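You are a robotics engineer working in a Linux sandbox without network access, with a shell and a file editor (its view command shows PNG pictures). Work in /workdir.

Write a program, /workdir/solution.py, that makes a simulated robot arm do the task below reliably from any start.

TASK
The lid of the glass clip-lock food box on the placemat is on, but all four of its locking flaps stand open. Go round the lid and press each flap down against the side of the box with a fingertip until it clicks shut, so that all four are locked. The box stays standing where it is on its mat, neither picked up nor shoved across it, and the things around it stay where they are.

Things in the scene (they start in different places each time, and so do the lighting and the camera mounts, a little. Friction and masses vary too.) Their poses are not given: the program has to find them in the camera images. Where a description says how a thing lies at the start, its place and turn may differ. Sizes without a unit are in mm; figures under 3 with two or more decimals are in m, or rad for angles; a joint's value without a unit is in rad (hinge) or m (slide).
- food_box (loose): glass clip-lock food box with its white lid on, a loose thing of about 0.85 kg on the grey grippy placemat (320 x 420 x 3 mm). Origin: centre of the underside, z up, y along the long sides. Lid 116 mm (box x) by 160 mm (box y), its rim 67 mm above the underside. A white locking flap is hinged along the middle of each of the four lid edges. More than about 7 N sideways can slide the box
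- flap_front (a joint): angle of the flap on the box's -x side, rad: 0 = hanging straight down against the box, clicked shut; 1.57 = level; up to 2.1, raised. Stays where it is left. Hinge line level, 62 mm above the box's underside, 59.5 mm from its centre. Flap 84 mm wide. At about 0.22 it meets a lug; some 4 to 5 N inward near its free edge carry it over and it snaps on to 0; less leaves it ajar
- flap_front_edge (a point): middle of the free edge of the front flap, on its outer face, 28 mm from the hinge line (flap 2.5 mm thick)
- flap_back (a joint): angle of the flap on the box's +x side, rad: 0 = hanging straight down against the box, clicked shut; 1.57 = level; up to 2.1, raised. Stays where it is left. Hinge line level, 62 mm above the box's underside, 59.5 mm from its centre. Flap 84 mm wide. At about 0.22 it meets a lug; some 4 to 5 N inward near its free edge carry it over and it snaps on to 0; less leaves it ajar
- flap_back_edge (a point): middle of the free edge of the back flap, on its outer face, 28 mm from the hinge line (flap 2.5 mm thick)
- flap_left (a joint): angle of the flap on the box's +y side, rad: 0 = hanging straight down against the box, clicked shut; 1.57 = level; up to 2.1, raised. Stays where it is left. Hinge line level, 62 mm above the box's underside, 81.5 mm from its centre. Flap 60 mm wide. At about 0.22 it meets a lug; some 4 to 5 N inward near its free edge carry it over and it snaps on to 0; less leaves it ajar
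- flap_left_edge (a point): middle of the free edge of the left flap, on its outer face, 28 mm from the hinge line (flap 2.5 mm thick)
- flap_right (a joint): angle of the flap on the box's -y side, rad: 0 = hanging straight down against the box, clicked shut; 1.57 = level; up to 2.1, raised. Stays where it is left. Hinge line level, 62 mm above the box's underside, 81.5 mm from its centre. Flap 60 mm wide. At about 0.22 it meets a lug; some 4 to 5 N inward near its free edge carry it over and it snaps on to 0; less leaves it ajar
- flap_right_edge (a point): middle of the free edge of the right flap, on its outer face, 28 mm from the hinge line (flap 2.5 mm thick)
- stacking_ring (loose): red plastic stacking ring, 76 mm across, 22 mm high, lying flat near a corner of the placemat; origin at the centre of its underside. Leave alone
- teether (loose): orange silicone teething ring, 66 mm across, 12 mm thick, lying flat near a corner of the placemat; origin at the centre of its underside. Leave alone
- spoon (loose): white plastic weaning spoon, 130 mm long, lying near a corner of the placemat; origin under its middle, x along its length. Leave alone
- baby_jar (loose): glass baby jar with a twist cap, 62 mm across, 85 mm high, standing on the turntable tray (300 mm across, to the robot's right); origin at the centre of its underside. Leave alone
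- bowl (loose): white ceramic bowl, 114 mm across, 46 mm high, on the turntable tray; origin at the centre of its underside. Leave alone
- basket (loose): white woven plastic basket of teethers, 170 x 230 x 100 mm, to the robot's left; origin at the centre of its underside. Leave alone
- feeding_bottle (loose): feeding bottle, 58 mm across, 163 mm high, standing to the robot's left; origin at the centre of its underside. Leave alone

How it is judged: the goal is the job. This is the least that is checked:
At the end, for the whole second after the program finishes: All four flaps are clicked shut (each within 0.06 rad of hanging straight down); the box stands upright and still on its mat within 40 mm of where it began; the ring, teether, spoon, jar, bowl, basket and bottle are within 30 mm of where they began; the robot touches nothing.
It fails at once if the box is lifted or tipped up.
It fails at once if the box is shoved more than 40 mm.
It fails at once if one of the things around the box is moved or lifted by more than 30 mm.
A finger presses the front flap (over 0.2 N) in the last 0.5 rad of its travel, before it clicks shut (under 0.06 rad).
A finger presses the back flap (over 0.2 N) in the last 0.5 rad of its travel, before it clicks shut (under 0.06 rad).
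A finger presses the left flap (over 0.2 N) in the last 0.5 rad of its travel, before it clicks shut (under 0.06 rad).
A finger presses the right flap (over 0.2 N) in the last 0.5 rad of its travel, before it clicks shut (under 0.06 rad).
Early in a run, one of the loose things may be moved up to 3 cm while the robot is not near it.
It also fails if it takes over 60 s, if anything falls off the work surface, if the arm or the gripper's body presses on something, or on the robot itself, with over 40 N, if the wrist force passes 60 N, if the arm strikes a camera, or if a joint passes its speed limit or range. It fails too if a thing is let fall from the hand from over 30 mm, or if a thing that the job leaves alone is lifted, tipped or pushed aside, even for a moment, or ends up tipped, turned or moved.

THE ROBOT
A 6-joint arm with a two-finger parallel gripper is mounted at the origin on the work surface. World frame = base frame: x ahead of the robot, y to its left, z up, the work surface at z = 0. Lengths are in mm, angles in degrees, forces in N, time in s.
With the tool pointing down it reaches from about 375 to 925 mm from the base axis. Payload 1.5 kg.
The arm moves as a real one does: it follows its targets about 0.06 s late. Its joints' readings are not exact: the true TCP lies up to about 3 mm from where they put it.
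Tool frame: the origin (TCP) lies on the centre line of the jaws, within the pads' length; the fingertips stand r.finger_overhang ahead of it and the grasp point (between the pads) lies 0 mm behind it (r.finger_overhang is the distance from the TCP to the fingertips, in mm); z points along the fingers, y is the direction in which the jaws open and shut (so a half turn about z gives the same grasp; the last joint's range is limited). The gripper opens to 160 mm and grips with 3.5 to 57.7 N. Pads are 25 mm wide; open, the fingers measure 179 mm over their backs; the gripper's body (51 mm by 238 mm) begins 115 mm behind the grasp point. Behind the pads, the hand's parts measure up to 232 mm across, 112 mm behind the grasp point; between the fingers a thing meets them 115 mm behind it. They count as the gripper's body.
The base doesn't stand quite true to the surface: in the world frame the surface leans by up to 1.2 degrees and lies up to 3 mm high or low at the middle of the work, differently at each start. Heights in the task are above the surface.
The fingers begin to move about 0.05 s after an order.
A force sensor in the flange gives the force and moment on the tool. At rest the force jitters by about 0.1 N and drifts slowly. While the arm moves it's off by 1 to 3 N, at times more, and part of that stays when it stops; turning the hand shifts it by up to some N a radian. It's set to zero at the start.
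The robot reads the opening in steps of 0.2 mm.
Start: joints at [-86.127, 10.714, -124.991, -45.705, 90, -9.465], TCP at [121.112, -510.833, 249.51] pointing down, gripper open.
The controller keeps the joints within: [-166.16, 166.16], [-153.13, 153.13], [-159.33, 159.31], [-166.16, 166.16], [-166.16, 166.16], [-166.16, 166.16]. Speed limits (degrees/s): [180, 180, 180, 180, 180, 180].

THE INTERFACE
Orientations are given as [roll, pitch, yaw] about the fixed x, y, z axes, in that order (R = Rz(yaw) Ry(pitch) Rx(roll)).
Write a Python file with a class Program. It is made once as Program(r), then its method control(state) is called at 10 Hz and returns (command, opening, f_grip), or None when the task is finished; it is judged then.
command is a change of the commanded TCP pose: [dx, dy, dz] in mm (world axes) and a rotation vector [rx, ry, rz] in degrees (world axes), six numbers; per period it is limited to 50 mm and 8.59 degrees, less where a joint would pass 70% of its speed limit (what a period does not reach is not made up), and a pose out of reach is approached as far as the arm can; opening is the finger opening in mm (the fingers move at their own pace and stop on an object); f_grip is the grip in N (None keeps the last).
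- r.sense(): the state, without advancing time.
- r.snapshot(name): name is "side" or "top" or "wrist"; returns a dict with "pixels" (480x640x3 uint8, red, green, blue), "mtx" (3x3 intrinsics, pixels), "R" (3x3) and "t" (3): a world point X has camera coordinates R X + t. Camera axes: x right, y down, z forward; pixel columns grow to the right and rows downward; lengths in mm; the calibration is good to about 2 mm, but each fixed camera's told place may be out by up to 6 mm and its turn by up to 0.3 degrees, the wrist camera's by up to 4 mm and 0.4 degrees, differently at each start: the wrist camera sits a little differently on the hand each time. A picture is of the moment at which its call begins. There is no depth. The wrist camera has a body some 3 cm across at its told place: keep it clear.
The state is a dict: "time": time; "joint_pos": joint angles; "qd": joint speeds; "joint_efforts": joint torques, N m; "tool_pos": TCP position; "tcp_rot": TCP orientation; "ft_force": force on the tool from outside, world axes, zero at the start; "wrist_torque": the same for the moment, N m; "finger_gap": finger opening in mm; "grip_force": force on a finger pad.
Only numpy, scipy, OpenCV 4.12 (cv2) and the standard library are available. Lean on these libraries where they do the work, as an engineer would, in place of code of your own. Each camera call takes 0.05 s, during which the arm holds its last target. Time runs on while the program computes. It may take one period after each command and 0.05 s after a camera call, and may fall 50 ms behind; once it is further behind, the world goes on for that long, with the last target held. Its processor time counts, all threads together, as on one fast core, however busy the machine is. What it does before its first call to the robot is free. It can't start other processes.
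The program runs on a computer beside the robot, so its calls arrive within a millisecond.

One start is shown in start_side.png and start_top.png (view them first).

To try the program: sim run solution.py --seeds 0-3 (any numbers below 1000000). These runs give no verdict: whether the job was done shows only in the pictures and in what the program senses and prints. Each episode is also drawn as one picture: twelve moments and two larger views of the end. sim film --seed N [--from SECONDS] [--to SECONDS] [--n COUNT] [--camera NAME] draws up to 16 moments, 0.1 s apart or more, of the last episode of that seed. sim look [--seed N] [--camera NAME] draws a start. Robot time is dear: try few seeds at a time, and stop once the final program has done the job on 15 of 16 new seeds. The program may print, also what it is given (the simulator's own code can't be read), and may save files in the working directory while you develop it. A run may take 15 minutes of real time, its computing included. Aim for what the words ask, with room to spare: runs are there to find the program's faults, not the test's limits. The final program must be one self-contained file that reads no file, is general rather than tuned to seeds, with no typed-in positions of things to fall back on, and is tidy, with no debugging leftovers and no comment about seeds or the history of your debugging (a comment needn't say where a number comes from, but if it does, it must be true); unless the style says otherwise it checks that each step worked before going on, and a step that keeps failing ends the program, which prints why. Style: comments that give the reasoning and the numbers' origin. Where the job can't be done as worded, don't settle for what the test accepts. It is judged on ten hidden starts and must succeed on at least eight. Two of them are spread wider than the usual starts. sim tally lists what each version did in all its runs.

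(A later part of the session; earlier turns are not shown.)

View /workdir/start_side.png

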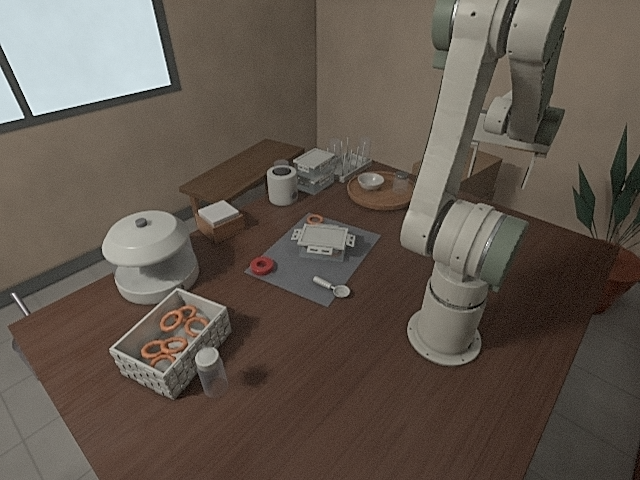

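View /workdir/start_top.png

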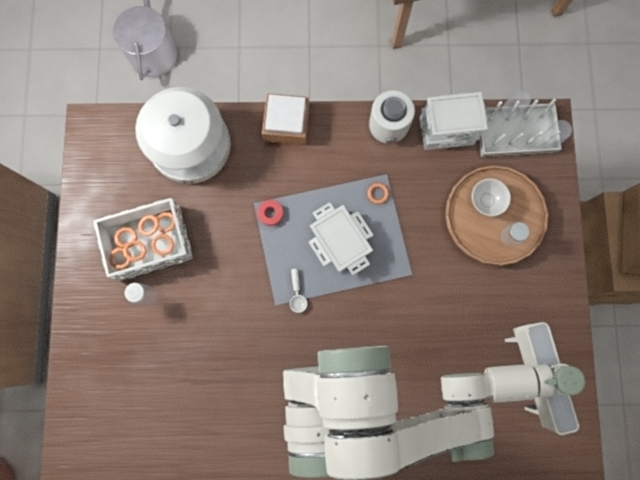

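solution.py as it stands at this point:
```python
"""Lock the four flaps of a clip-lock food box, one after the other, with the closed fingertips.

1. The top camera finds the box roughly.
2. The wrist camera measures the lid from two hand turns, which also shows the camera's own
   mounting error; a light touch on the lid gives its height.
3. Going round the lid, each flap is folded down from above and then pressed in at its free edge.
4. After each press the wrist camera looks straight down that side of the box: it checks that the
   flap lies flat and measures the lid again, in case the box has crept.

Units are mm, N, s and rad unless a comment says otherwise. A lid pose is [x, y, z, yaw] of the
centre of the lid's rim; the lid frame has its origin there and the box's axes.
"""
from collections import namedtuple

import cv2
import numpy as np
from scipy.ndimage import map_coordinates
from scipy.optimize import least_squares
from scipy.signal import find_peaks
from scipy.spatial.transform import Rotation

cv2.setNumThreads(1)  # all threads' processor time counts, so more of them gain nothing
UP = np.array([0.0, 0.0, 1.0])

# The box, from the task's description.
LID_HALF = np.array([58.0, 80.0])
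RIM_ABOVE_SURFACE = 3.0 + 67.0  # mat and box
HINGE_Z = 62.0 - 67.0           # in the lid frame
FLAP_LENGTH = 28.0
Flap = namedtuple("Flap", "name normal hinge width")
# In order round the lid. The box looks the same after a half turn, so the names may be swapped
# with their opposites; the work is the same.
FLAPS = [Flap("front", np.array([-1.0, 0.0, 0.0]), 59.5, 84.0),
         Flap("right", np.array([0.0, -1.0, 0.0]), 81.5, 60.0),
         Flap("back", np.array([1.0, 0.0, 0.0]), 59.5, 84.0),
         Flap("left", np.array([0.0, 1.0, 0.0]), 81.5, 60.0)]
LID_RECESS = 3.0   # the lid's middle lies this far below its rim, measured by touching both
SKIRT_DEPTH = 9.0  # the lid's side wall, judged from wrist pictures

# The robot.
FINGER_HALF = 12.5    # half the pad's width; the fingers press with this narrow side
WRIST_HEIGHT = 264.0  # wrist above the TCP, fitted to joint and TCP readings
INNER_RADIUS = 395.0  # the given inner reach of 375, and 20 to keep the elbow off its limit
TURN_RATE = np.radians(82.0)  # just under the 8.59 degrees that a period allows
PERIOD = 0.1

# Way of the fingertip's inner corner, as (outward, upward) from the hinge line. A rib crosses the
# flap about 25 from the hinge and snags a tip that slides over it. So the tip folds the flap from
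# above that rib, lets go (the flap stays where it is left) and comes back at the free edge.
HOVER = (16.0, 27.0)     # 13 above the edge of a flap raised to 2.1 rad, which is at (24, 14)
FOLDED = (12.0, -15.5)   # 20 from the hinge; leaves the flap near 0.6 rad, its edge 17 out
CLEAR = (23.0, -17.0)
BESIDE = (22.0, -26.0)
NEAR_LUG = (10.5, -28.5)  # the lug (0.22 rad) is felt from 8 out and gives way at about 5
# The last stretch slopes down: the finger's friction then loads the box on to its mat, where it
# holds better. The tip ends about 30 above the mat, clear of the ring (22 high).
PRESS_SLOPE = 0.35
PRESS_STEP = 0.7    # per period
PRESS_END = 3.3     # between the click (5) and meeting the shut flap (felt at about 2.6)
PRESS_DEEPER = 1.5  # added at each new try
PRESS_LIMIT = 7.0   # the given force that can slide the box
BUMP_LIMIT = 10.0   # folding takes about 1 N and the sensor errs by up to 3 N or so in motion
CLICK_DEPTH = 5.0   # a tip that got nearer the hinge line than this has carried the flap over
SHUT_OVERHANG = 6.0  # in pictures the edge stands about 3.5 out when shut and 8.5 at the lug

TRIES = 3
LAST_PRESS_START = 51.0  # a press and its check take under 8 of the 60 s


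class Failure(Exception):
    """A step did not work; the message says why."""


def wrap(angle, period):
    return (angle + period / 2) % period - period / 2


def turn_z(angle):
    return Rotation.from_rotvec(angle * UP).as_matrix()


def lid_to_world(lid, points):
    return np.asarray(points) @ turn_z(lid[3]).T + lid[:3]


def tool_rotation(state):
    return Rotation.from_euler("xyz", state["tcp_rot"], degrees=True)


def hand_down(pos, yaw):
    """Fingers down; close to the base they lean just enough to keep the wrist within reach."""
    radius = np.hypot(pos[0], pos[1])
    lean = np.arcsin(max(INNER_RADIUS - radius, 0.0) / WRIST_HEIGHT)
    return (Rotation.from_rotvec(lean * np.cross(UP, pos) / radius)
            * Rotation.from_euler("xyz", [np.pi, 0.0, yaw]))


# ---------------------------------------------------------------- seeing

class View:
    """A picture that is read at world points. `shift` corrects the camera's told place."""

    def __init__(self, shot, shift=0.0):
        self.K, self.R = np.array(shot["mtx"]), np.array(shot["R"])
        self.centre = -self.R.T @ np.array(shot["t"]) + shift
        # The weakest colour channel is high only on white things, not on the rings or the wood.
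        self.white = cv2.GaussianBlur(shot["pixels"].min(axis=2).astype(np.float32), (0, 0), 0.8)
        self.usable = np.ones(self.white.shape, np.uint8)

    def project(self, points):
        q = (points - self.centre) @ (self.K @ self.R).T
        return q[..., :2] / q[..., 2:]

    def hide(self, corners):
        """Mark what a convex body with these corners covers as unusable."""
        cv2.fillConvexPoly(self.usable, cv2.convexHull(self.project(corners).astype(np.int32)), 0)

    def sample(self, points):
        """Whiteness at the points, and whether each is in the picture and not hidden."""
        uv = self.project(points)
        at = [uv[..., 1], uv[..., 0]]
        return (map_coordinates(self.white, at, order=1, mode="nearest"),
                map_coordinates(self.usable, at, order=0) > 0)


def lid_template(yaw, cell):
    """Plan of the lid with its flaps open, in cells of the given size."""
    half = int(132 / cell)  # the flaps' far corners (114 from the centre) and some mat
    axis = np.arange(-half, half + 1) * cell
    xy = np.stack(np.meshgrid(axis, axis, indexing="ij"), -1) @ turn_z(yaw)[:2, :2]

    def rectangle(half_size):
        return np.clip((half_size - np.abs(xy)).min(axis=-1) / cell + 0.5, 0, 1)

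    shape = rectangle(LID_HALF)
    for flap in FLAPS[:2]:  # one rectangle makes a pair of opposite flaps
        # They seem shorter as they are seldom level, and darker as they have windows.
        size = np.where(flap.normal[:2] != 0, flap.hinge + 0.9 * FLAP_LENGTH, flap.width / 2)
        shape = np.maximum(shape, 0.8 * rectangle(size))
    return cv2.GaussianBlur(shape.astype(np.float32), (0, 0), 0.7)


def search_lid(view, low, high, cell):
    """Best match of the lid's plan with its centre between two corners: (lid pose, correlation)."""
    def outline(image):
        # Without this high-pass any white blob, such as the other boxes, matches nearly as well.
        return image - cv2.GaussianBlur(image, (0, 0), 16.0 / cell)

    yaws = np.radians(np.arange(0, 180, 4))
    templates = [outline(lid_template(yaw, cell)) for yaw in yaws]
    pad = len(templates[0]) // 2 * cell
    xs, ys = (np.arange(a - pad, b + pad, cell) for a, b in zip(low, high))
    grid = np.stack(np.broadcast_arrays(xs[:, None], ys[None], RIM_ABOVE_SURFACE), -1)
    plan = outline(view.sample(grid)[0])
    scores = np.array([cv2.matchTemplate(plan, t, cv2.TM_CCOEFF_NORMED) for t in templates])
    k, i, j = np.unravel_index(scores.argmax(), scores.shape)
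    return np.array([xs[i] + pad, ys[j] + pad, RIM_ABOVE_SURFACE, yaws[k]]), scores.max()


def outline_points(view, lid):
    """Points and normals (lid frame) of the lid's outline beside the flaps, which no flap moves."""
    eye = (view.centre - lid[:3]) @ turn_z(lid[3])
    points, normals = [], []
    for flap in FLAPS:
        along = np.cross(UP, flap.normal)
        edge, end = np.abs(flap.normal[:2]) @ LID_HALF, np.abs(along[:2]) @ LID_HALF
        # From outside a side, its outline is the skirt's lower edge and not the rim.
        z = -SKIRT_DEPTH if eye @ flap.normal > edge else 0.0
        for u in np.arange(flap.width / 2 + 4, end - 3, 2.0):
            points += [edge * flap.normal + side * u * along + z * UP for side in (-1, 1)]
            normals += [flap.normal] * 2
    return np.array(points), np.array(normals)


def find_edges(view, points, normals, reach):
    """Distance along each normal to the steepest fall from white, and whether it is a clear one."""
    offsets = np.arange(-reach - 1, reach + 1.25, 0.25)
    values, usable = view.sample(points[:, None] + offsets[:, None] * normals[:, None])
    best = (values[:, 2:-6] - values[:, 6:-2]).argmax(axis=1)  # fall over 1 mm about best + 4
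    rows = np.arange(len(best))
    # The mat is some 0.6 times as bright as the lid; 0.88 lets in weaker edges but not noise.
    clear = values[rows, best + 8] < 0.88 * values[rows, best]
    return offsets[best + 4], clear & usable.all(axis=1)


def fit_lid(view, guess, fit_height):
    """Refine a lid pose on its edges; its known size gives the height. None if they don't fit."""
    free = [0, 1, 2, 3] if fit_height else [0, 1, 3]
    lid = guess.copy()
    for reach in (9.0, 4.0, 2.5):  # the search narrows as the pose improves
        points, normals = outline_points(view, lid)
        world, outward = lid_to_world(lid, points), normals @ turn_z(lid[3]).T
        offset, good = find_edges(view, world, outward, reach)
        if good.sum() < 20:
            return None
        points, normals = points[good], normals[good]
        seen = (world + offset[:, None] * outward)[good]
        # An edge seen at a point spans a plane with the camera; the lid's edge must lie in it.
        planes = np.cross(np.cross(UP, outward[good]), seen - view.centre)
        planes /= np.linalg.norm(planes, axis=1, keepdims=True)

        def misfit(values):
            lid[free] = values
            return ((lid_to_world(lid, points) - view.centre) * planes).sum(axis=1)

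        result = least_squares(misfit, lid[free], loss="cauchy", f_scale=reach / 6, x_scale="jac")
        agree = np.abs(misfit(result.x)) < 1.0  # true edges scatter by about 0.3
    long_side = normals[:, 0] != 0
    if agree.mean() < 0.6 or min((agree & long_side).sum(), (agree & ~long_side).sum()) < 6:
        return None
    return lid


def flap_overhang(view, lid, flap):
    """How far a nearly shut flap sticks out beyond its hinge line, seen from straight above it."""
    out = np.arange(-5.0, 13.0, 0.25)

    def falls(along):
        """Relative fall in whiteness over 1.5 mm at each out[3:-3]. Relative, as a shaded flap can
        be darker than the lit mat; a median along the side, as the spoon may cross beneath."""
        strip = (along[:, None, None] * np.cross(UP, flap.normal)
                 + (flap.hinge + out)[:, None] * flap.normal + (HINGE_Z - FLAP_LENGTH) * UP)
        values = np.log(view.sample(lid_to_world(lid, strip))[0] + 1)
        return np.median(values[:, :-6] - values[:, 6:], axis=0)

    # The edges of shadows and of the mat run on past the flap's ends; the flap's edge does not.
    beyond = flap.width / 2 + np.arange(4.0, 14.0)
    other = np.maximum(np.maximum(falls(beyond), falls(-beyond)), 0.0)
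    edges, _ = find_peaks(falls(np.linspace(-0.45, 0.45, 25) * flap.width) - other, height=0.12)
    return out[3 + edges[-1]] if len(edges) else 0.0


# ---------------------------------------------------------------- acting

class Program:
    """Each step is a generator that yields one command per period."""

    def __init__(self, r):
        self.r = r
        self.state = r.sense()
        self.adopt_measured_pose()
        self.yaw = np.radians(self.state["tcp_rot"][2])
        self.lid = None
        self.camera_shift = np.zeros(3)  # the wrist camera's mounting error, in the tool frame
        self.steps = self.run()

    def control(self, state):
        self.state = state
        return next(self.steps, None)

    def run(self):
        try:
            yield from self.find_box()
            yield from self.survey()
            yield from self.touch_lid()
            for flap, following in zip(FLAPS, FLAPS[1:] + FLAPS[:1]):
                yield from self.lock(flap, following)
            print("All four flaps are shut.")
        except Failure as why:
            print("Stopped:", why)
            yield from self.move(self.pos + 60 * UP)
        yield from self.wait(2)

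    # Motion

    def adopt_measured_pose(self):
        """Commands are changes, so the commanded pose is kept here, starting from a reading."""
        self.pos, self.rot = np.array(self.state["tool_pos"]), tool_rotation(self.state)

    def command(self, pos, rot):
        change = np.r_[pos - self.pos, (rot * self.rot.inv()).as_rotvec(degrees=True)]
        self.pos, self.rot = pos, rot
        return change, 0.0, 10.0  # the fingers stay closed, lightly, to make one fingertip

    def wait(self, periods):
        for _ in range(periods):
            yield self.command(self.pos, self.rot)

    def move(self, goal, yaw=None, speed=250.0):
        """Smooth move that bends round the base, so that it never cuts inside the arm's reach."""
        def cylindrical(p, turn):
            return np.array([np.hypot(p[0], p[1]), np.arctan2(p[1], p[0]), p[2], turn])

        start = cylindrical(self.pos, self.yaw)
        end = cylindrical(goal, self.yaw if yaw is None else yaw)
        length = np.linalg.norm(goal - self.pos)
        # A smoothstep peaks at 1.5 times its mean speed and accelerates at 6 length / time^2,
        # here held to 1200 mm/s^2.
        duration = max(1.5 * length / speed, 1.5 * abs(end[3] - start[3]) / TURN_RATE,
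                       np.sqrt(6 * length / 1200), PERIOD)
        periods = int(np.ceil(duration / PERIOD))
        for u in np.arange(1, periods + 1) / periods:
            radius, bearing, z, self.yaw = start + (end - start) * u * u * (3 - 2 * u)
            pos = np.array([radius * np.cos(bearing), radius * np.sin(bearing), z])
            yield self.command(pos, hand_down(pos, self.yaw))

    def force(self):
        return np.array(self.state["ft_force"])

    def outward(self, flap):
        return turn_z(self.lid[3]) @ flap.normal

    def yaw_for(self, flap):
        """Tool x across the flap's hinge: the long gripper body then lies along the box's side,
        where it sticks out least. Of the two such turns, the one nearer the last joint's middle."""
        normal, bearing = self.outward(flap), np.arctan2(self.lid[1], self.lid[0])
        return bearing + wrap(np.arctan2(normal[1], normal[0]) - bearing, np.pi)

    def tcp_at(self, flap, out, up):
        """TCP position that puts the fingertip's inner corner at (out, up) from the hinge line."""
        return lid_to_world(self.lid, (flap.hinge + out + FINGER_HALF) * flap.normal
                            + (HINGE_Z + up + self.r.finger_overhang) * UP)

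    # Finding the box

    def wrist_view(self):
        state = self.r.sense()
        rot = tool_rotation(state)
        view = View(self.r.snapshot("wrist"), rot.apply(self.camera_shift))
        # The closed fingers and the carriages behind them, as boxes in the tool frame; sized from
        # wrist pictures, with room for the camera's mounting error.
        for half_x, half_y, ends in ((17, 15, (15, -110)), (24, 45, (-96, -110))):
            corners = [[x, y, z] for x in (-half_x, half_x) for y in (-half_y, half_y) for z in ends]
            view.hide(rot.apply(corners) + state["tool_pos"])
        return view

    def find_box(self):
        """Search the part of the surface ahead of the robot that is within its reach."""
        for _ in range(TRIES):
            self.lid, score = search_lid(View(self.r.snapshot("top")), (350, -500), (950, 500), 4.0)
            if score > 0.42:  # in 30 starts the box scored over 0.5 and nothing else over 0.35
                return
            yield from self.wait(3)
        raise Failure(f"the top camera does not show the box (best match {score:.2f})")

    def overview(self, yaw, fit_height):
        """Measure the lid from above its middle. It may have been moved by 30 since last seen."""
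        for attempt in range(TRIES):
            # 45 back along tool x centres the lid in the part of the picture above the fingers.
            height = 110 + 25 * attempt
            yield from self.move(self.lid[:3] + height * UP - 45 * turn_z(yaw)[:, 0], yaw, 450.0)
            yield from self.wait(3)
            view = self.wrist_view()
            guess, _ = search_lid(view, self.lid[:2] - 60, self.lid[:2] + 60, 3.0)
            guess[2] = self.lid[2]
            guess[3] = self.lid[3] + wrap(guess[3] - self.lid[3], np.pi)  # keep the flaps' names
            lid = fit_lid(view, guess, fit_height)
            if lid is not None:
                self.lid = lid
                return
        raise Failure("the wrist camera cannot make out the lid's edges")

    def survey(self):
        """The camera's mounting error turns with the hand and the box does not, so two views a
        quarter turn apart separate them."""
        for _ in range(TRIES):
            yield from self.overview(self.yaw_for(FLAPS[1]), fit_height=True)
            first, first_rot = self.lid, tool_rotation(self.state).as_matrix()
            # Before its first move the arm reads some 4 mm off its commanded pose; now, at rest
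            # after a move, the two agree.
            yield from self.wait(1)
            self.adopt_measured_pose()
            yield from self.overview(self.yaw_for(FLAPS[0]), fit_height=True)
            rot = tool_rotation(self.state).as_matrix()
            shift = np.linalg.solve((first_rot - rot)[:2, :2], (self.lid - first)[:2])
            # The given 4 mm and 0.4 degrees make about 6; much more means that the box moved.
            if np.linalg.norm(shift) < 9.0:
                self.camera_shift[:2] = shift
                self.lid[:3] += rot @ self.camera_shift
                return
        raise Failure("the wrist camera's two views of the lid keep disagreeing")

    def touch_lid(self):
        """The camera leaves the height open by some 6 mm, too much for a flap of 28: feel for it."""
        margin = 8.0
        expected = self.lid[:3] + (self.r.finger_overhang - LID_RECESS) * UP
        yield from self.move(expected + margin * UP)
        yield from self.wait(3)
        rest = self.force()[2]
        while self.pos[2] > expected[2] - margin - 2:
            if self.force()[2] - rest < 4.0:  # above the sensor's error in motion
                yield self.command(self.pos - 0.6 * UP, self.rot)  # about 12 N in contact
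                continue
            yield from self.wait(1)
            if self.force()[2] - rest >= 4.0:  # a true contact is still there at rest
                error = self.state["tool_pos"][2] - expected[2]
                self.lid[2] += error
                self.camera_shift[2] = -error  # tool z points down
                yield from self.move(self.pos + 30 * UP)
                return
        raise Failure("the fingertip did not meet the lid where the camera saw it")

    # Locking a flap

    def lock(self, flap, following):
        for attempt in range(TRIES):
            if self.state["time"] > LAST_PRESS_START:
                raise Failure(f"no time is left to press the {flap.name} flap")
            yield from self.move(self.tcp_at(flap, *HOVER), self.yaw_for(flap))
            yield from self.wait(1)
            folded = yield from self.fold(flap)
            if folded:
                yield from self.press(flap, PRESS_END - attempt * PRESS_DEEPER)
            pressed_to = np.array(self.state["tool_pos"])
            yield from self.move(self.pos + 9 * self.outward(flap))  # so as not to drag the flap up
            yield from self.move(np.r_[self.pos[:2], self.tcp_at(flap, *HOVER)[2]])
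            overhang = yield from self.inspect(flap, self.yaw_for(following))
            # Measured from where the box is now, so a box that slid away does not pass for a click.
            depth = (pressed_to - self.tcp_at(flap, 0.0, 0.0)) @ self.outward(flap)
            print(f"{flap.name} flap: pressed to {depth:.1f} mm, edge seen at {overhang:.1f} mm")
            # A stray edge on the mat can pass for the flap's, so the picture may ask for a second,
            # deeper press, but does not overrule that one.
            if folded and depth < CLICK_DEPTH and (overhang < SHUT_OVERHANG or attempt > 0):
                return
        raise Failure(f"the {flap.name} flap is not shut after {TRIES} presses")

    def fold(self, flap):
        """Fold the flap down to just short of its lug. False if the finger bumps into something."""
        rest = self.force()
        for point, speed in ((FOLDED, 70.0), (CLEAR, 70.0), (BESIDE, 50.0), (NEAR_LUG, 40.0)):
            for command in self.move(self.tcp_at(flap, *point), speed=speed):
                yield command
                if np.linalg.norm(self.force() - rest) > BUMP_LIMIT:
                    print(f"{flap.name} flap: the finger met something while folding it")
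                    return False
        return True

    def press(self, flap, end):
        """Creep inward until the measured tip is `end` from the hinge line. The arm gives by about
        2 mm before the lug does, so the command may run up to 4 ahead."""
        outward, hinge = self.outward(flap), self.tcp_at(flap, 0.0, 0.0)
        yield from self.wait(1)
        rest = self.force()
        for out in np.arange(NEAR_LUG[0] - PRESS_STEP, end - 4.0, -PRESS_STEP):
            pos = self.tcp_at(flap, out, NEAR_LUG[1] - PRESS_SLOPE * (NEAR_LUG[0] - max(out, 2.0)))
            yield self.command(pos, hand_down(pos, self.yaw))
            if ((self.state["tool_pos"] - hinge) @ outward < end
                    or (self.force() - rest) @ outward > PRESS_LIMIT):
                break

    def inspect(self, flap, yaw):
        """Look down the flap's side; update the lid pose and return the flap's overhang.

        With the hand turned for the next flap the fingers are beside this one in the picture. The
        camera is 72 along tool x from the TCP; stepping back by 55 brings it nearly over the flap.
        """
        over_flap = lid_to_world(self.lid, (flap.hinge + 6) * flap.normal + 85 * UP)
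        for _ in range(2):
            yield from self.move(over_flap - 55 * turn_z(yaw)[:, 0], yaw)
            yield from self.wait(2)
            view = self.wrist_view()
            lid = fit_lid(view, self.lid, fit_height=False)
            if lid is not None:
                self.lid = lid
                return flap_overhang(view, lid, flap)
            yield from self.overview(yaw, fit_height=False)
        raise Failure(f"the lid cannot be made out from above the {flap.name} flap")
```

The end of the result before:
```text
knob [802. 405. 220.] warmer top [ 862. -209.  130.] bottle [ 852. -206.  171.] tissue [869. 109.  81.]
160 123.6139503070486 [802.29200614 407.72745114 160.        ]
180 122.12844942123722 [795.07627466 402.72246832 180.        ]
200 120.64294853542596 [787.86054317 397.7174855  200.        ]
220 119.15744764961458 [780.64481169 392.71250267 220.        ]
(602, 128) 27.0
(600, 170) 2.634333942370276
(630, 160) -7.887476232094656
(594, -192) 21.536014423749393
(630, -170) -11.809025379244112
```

```bash
cd /workdir; python3 mk.py "INNER_RADIUS=425"; sim run dbg.py --seeds 28; python3 mk.py "
_f2=fit_lid;_n=[0]
def fit_lid(v,g,fit_height):
    _n[0]+=1
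    return None if _n[0]==7 else _f2(v,g,fit_height)
_pr=Program.press;_m=[0]
def _press(s,f,end):
    _m[0]+=1
    yield from _pr(s,f,7.5 if _m[0]==2 else end)
Program.press=_press"; sim run dbg.py --seeds 12
```

```text
seed 28: ran (38.07 s, 0.12 s of it while the program computed)
  peaks (forces smoothed over 0.04 s; joint_speed as a share of its limit): {'wrist_N': 15.32, 'joint_speed': 0.48}
  printed:
      fit [490.825 175.439  70.505   2.335]
      fit [491.011 171.209  70.276   2.337]
      t 11.0 fold maxF 2.0
      s 10.2 10.4 9.7 8.9 8.1 7.5 6.9 6.4 5.8 4.9 3.4 2.7 | h -31.1 | F 0.0 0.1 -0.0 -0.1 -0.2 0.1 0.3 0.6 0.8 0.4 -0.6 -0.4
      fit [488.563 173.457  71.454   2.343]
    front flap: pressed to 3.0 mm, edge seen at 3.0 mm
      t 18.4 fold maxF 1.6
      s 10.5 10.6 10.0 9.1 8.4 7.7 7.1 6.6 6.0 5.3 4.3 2.9 | h -31.0 | F 0.0 0.1 0.4 0.0 -0.1 0.1 0.3 0.8 1.2 1.2 0.3 -0.3
      fit [488.778 172.933  71.454   2.337]
    right flap: pressed to 3.1 mm, edge seen at 3.5 mm
      t 25.5 fold maxF 1.9
      s 10.0 10.0 9.4 8.7 8.0 7.3 6.7 6.2 5.5 4.8 3.7 2.9 | h -31.0 | F 0.0 0.5 0.5 0.3 0.1 0.2 0.5 1.0 0.9 1.2 0.5 0.0
      fit [488.698 173.177  71.454   2.334]
    back flap: pressed to 2.6 mm, edge seen at 3.2 mm
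      t 32.5 fold maxF 2.0
      s 10.4 10.2 9.0 8.4 7.7 7.0 6.5 5.8 5.0 4.1 3.4 2.7 | h -30.7 | F 0.0 -0.3 -0.1 0.1 -0.4 0.0 0.8 1.3 0.6 0.4 0.1 -0.1
      fit [488.671 173.816  71.454   2.336]
    left flap: pressed to 3.1 mm, edge seen at 1.8 mm
    All four flaps are shut.
    shift [-3.   0.2 -1.2] j3min -150.5
seed 28 drawn, picture: /workdir/pics/film_9_28.png
1 run
seed 12: ran (48.6 s, 0.1 s of it while the program computed)
  peaks (forces smoothed over 0.04 s; joint_speed as a share of its limit): {'wrist_N': 14.69, 'joint_speed': 0.48}
  printed:
      fit [600.694 117.132  72.453   2.704]
      fit [600.978 115.397  72.12    2.705]
      t 11.8 fold maxF 1.3
      s 10.4 10.6 10.0 9.0 8.2 7.6 7.1 6.6 5.9 5.0 3.6 2.7 | h -31.0 | F 0.0 0.2 0.5 0.1 0.3 0.5 0.7 1.1 1.2 0.7 0.0 0.2
      fit [599.826 115.929  69.345   2.703]
    front flap: pressed to 2.8 mm, edge seen at 3.2 mm
      t 19.3 fold maxF 2.1
      s 10.3 10.4 9.8 9.0 8.2 7.6 7.0 | h -29.1 | F 0.0 -0.0 0.2 -0.0 -0.1 0.1 0.5
      fit [600.119 115.995  69.345   2.705]
    right flap: pressed to 6.8 mm, edge seen at 8.0 mm
      t 26.8 fold maxF 1.3
      s 10.3 10.5 9.9 9.0 8.3 7.5 6.9 6.5 5.9 5.4 4.3 2.9 2.2 1.7 | h -30.8 | F 0.0 0.1 0.3 0.1 0.2 0.5 0.4 1.0 1.1 1.5 1.4 -0.2 0.1 0.7
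      fit [600.107 116.062  69.345   2.704]
    right flap: pressed to 1.6 mm, edge seen at 2.8 mm
      t 34.0 fold maxF 1.6
      s 10.0 10.1 9.4 8.7 7.9 7.3 6.6 6.0 5.3 4.5 3.5 2.8 | h -30.6 | F 0.0 0.2 0.3 0.4 0.4 0.2 0.5 0.5 1.4 1.4 0.5 0.2
      fit [600.246 116.122  69.345   2.705]
    back flap: pressed to 2.9 mm, edge seen at 3.2 mm
      t 41.0 fold maxF 2.0
      s 10.1 10.1 9.5 8.7 8.0 7.3 6.8 6.2 5.4 4.2 3.4 2.7 | h -30.6 | F 0.0 0.4 0.1 -0.1 0.1 0.4 0.9 1.3 1.1 0.5 0.0 0.4
      fit [599.944 116.171  69.345   2.705]
      fit [599.907 116.621  69.345   2.706]
    left flap: pressed to 3.0 mm, edge seen at 3.5 mm
    All four flaps are shut.
    shift [-1.2 -0.2  2.8] j3min -132.6
seed 12 drawn, picture: /workdir/pics/film_10_12.png
1 run
```

```bash
cd /workdir; python3 - <<'E'
s=open('solution.py').read()
s=s.replace("the lid's side wall, judged from wrist pictures","the lid's side wall; a rough figure will do, as it is seen from nearly overhead")
s=s.replace("# folding takes about 1 N and the sensor errs by up to 3 N or so in motion","# folding reads under 3 N, and the sensor may err by as much again in motion")
s=s.replace("# about 12 N in contact","# a step makes up to 15 N")
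s=s.replace("(np.random","(np.random")
open('solution.py','w').write(s)
E
sim run solution.py --seeds 1000-1007
```

```text
seed 1000: ran (37.9 s, 0.15 s of it while the program computed)
  peaks (forces smoothed over 0.04 s; joint_speed as a share of its limit): {'wrist_N': 10.06, 'joint_speed': 0.48}
  printed:
    front flap: pressed to 3.5 mm, edge seen at 3.8 mm
    right flap: pressed to 3.2 mm, edge seen at 1.2 mm
    back flap: pressed to 3.0 mm, edge seen at 3.5 mm
    left flap: pressed to 2.9 mm, edge seen at 3.0 mm
    All four flaps are shut.
seed 1001: ran (37.95 s, 0.1 s of it while the program computed)
  peaks (forces smoothed over 0.04 s; joint_speed as a share of its limit): {'wrist_N': 11.64, 'joint_speed': 0.47}
  printed:
    front flap: pressed to 3.6 mm, edge seen at 3.5 mm
    right flap: pressed to 2.6 mm, edge seen at 2.2 mm
    back flap: pressed to 2.3 mm, edge seen at 3.0 mm
    left flap: pressed to 2.8 mm, edge seen at 3.5 mm
    All four flaps are shut.
seed 1002: ran (37.71 s, 0.16 s of it while the program computed)
  peaks (forces smoothed over 0.04 s; joint_speed as a share of its limit): {'wrist_N': 7.94, 'joint_speed': 0.49}
  printed:
    front flap: pressed to 3.5 mm, edge seen at 3.8 mm
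    right flap: pressed to 2.9 mm, edge seen at 3.0 mm
    back flap: pressed to 3.0 mm, edge seen at 3.2 mm
    left flap: pressed to 3.6 mm, edge seen at 4.0 mm
    All four flaps are shut.
seed 1003: ran (37.51 s, 0.16 s of it while the program computed)
  peaks (forces smoothed over 0.04 s; joint_speed as a share of its limit): {'wrist_N': 8.04, 'joint_speed': 0.48}
  printed:
    front flap: pressed to 3.5 mm, edge seen at 3.2 mm
    right flap: pressed to 2.9 mm, edge seen at 3.2 mm
    back flap: pressed to 2.3 mm, edge seen at 2.8 mm
    left flap: pressed to 2.6 mm, edge seen at 3.0 mm
    All four flaps are shut.
seed 1004: ran (38.76 s, 0.11 s of it while the program computed)
  peaks (forces smoothed over 0.04 s; joint_speed as a share of its limit): {'wrist_N': 10.92, 'joint_speed': 0.48}
  printed:
    front flap: pressed to 3.3 mm, edge seen at 3.2 mm
    right flap: pressed to 2.9 mm, edge seen at 3.0 mm
    back flap: pressed to 2.4 mm, edge seen at 3.0 mm
    left flap: pressed to 2.4 mm, edge seen at 3.2 mm
    All four flaps are shut.
seed 1005: ran (38.7 s, 0.15 s of it while the program computed)
  peaks (forces smoothed over 0.04 s; joint_speed as a share of its limit): {'wrist_N': 14.25, 'joint_speed': 0.47}
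  printed:
    front flap: pressed to 2.7 mm, edge seen at 2.8 mm
    right flap: pressed to 3.5 mm, edge seen at 3.5 mm
    back flap: pressed to 3.0 mm, edge seen at 3.2 mm
    left flap: pressed to 2.6 mm, edge seen at 2.5 mm
    All four flaps are shut.
seed 1006: ran (37.81 s, 0.16 s of it while the program computed)
  peaks (forces smoothed over 0.04 s; joint_speed as a share of its limit): {'wrist_N': 10.99, 'joint_speed': 0.48}
  printed:
    front flap: pressed to 3.1 mm, edge seen at 3.5 mm
    right flap: pressed to 2.7 mm, edge seen at 3.0 mm
    back flap: pressed to 3.0 mm, edge seen at 3.5 mm
    left flap: pressed to 3.1 mm, edge seen at 3.2 mm
    All four flaps are shut.
seed 1007: ran (38.4 s, 0.15 s of it while the program computed)
  peaks (forces smoothed over 0.04 s; joint_speed as a share of its limit): {'wrist_N': 8.29, 'joint_speed': 0.47}
  printed:
    front flap: pressed to 3.4 mm, edge seen at 3.8 mm
    right flap: pressed to 3.2 mm, edge seen at 1.8 mm
    back flap: pressed to 2.6 mm, edge seen at 2.8 mm
    left flap: pressed to 3.2 mm, edge seen at 3.5 mm
    All four flaps are shut.
seed 1000 drawn, picture: /workdir/pics/film_18_1000.png
seed 1001 drawn, picture: /workdir/pics/film_18_1001.png
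seed 1002 drawn, picture: /workdir/pics/film_18_1002.png
seed 1003 drawn, picture: /workdir/pics/film_18_1003.png
seed 1004 drawn, picture: /workdir/pics/film_18_1004.png
seed 1005 drawn, picture: /workdir/pics/film_18_1005.png
seed 1006 drawn, picture: /workdir/pics/film_18_1006.png
seed 1007 drawn, picture: /workdir/pics/film_18_1007.png
8 run
```

```bash
cd /workdir; sim run solution.py --seeds 1008-1015 | grep -v drawn; python3 -c "
import cv2,glob,numpy as np
for n,rg in (('m',range(1000,1008)),('m0',range(1008,1016))):
    T=[]
    for s in rg:
        im=cv2.imread(glob.glob(f'pics/film_*_{s}.png')[0]); T.append(cv2.resize(im[675:],None,fx=.8,fy=.8,interpolation=cv2.INTER_AREA))
    cv2.imwrite(n+'.png',np.vstack([np.hstack(T[i:i+2]) for i in range(0,8,2)]))"
```

View /workdir/m.png

View /workdir/m0.png

```text
seed 1008: ran (38.51 s, 0.16 s of it while the program computed)
  peaks (forces smoothed over 0.04 s; joint_speed as a share of its limit): {'wrist_N': 11.22, 'joint_speed': 0.47}
  printed:
    front flap: pressed to 3.4 mm, edge seen at 3.8 mm
    right flap: pressed to 2.2 mm, edge seen at 2.8 mm
    back flap: pressed to 2.7 mm, edge seen at 3.0 mm
    left flap: pressed to 2.6 mm, edge seen at 3.2 mm
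    All four flaps are shut.
seed 1009: ran (37.76 s, 0.11 s of it while the program computed)
  peaks (forces smoothed over 0.04 s; joint_speed as a share of its limit): {'wrist_N': 13.39, 'joint_speed': 0.49}
  printed:
    front flap: pressed to 2.7 mm, edge seen at 2.8 mm
    right flap: pressed to 3.2 mm, edge seen at 3.5 mm
    back flap: pressed to 2.3 mm, edge seen at 3.0 mm
    left flap: pressed to 2.3 mm, edge seen at 2.2 mm
    All four flaps are shut.
seed 1010: ran (37.81 s, 0.16 s of it while the program computed)
  peaks (forces smoothed over 0.04 s; joint_speed as a share of its limit): {'wrist_N': 10.22, 'joint_speed': 0.48}
  printed:
    front flap: pressed to 2.7 mm, edge seen at 2.5 mm
    right flap: pressed to 3.3 mm, edge seen at 3.5 mm
    back flap: pressed to 3.0 mm, edge seen at 3.2 mm
    left flap: pressed to 3.3 mm, edge seen at 3.2 mm
    All four flaps are shut.
seed 1011: ran (38.21 s, 0.16 s of it while the program computed)
  peaks (forces smoothed over 0.04 s; joint_speed as a share of its limit): {'wrist_N': 7.96, 'joint_speed': 0.47}
  printed:
    front flap: pressed to 3.1 mm, edge seen at 3.0 mm
    right flap: pressed to 3.0 mm, edge seen at 3.5 mm
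    back flap: pressed to 2.5 mm, edge seen at 3.0 mm
    left flap: pressed to 3.4 mm, edge seen at 3.0 mm
    All four flaps are shut.
seed 1012: ran (38.15 s, 0.1 s of it while the program computed)
  peaks (forces smoothed over 0.04 s; joint_speed as a share of its limit): {'wrist_N': 10.0, 'joint_speed': 0.47}
  printed:
    front flap: pressed to 3.4 mm, edge seen at 3.8 mm
    right flap: pressed to 2.1 mm, edge seen at 2.8 mm
    back flap: pressed to 2.3 mm, edge seen at 2.8 mm
    left flap: pressed to 3.2 mm, edge seen at 1.2 mm
    All four flaps are shut.
seed 1013: ran (38.75 s, 0.1 s of it while the program computed)
  peaks (forces smoothed over 0.04 s; joint_speed as a share of its limit): {'wrist_N': 9.11, 'joint_speed': 0.47}
  printed:
    front flap: pressed to 3.0 mm, edge seen at 3.2 mm
    right flap: pressed to 2.9 mm, edge seen at 2.8 mm
    back flap: pressed to 2.7 mm, edge seen at 2.5 mm
    left flap: pressed to 3.2 mm, edge seen at 3.5 mm
    All four flaps are shut.
seed 1014: ran (37.8 s, 0.15 s of it while the program computed)
  peaks (forces smoothed over 0.04 s; joint_speed as a share of its limit): {'wrist_N': 10.92, 'joint_speed': 0.47}
  printed:
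    front flap: pressed to 3.5 mm, edge seen at 3.2 mm
    right flap: pressed to 3.0 mm, edge seen at 3.5 mm
    back flap: pressed to 2.5 mm, edge seen at 3.0 mm
    left flap: pressed to 2.5 mm, edge seen at 2.5 mm
    All four flaps are shut.
seed 1015: ran (38.45 s, 0.1 s of it while the program computed)
  peaks (forces smoothed over 0.04 s; joint_speed as a share of its limit): {'wrist_N': 10.64, 'joint_speed': 0.49}
  printed:
    front flap: pressed to 3.2 mm, edge seen at 2.8 mm
    right flap: pressed to 3.8 mm, edge seen at 3.5 mm
    back flap: pressed to 3.1 mm, edge seen at 3.2 mm
    left flap: pressed to 2.9 mm, edge seen at 3.0 mm
    All four flaps are shut.
8 run
```

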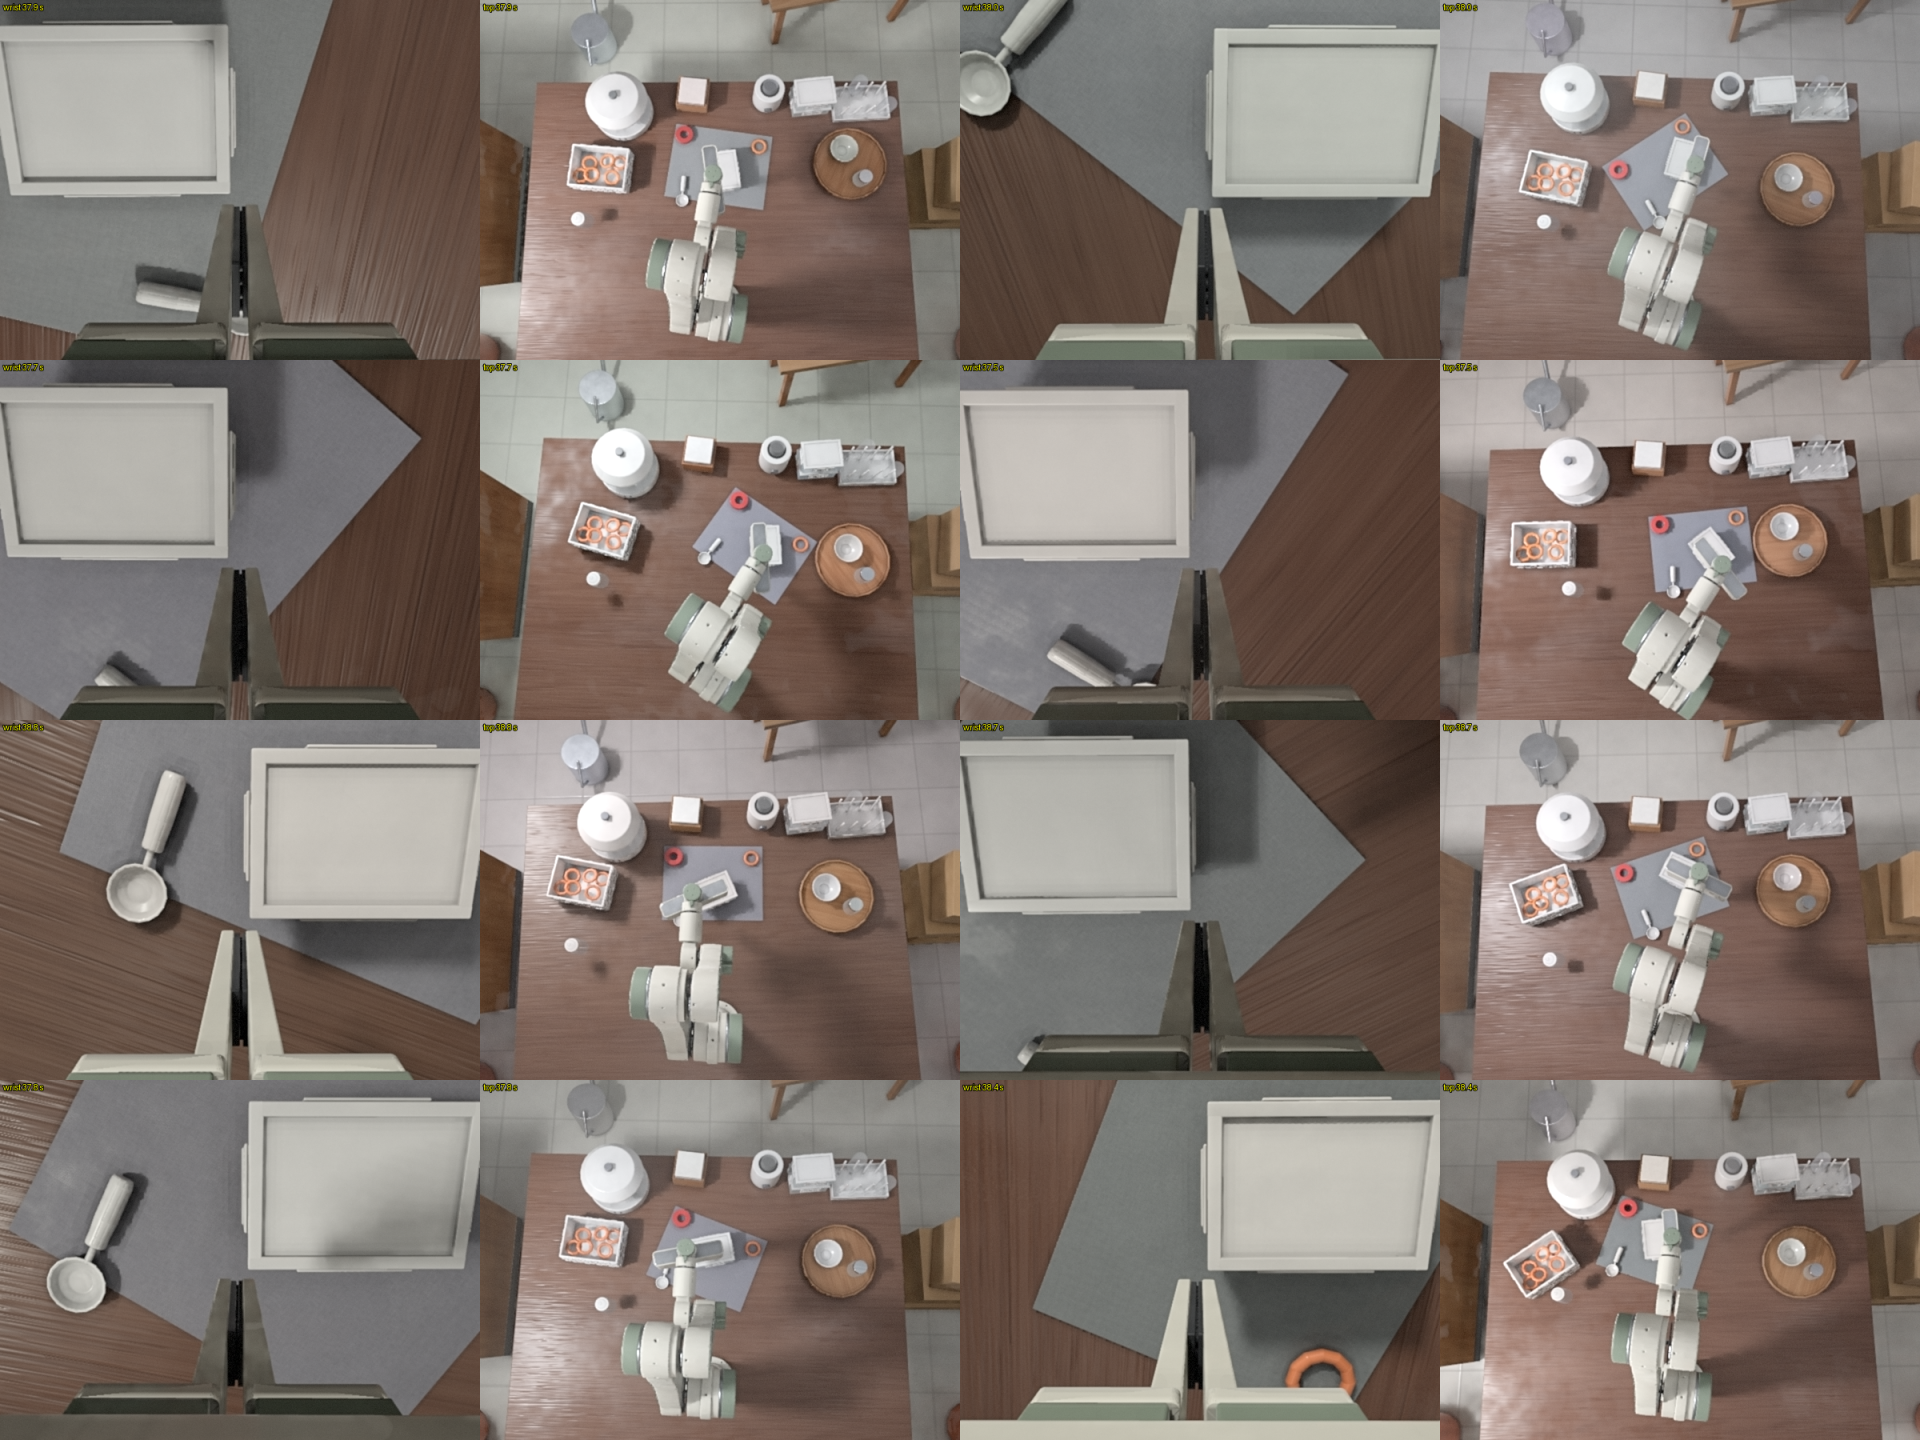

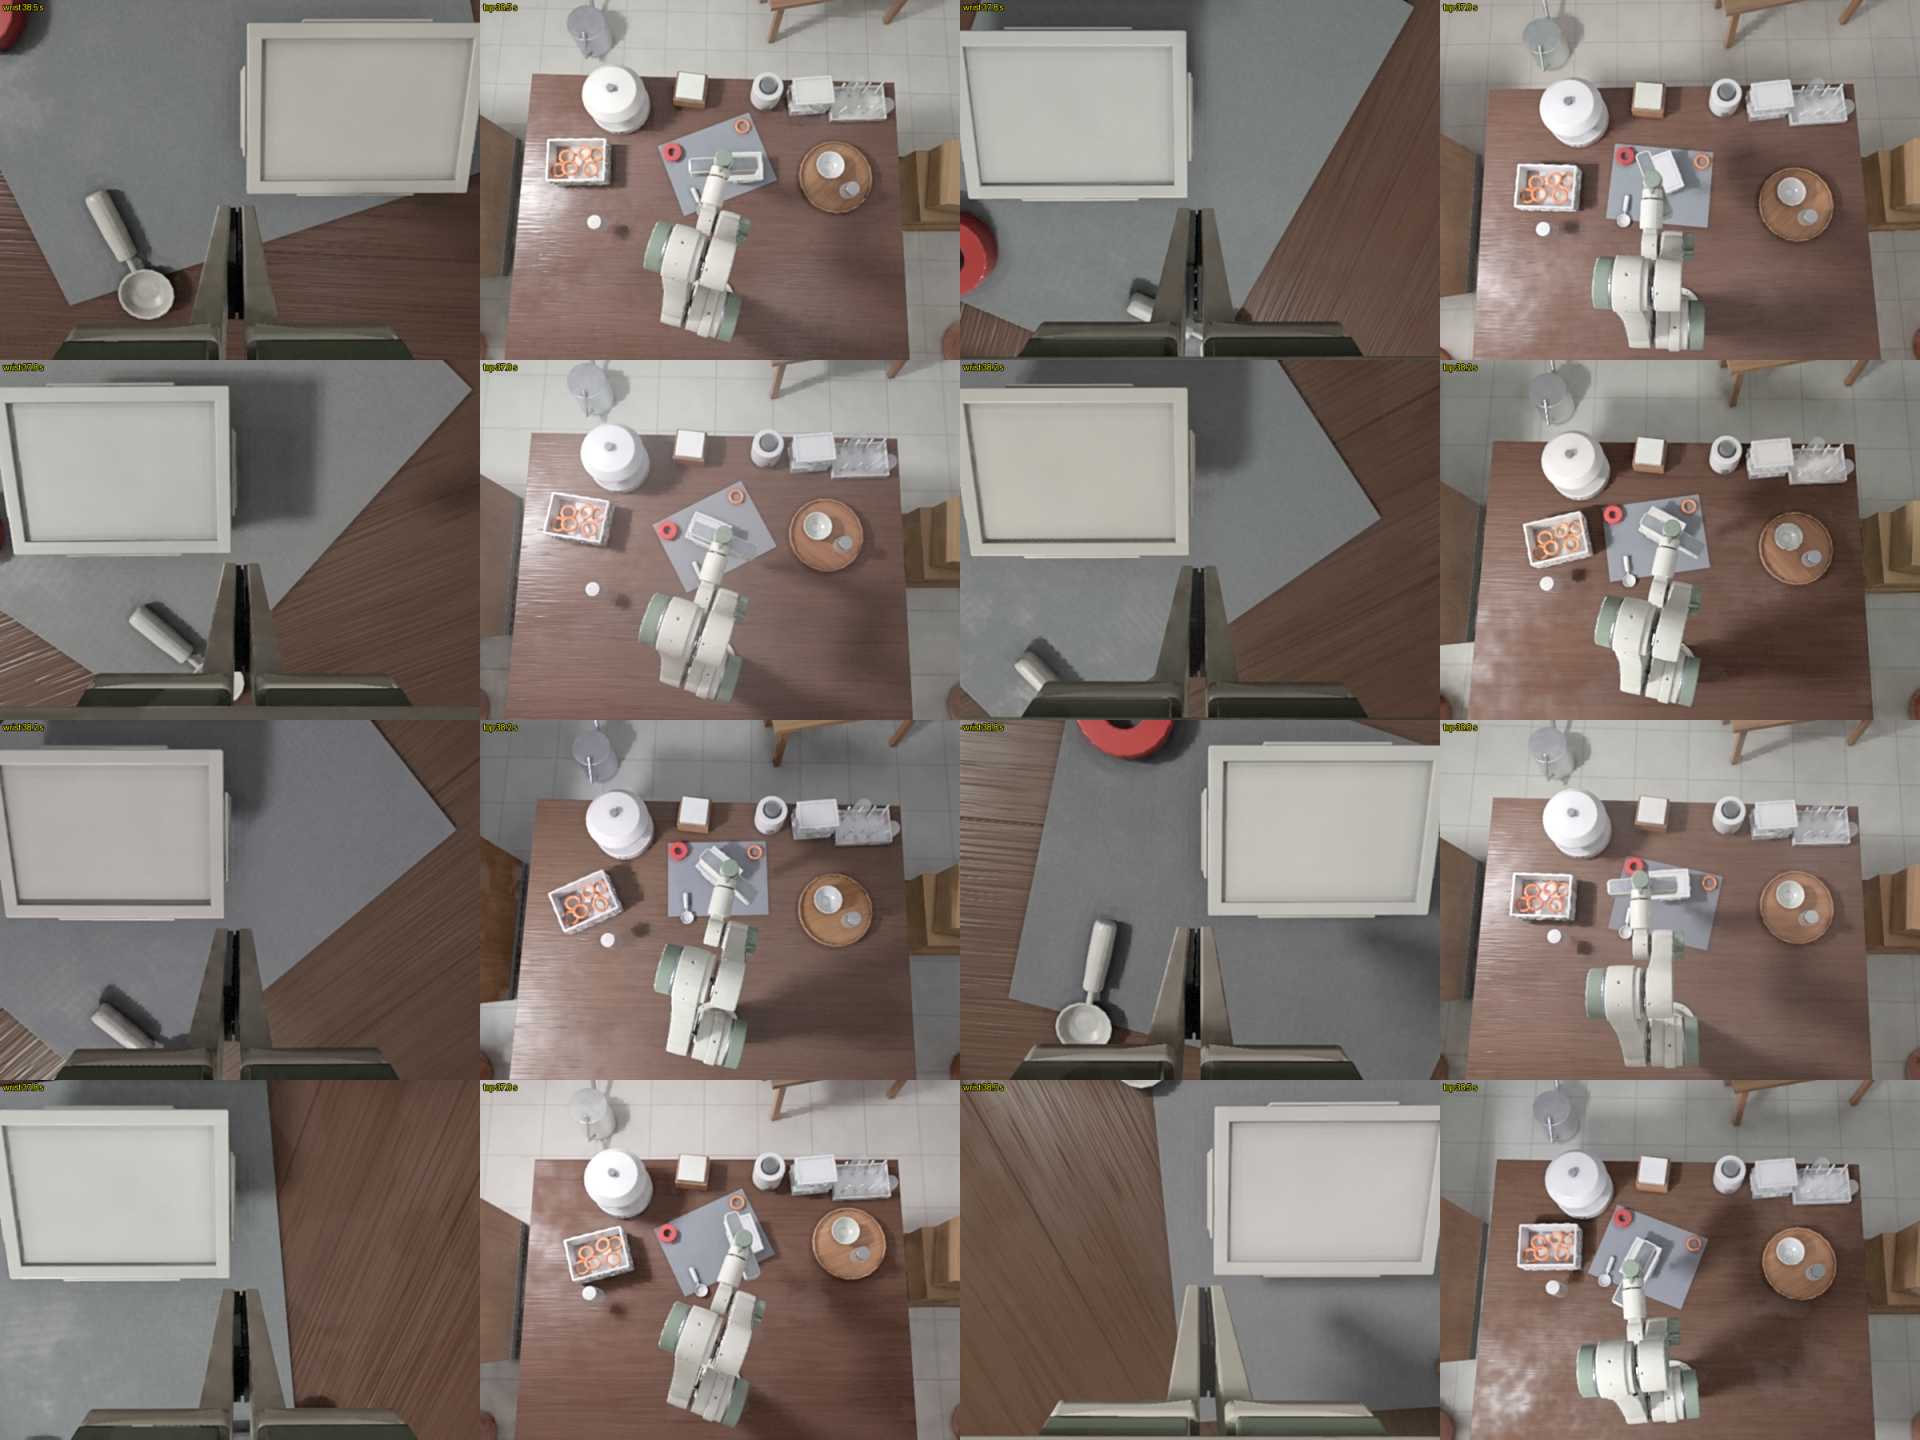

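```bash
cd /workdir; sim tally | tail -30; rm -rf d ex1.py ex2.py perc.py t1.py t2.py t3.py mk.py dbg.py show.py m.png m0.png __pycache__; grep -nE "open\(|pickle|seed" solution.py; wc -l solution.py; ls
```

```text
version 1, ex1.py: 1 runs, on seeds 1; peak wrist force 3 N, highest fall 0 mm, largest shift of a thing to be left alone 0 mm
version 2, ex2.py: 1 runs, on seeds 1; peak wrist force 13 N, highest fall 0 mm, largest shift of a thing to be left alone 3 mm
version 3, dbg.py: 1 runs, on seeds 27; peak wrist force 15 N, highest fall 0 mm, largest shift of a thing to be left alone 0 mm
version 4, dbg.py: 1 runs, on seeds 27; peak wrist force 15 N, highest fall 0 mm, largest shift of a thing to be left alone 0 mm
version 5, dbg.py: 4 runs, on seeds 4,26-27,29; peak wrist force 16 N, highest fall 0 mm, largest shift of a thing to be left alone 0 mm
version 6, dbg.py: 1 runs, on seeds 28; peak wrist force 15 N, highest fall 0 mm, largest shift of a thing to be left alone 0 mm
version 7, dbg.py: 1 runs, on seeds 12; peak wrist force 15 N, highest fall 0 mm, largest shift of a thing to be left alone 0 mm
version 8, solution.py as it stands: 16 runs, on seeds 1000-1015; peak wrist force 14 N, highest fall 0 mm, largest shift of a thing to be left alone 0 mm
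457 solution.py
pics
solution.py
start_side.png
start_top.png
```

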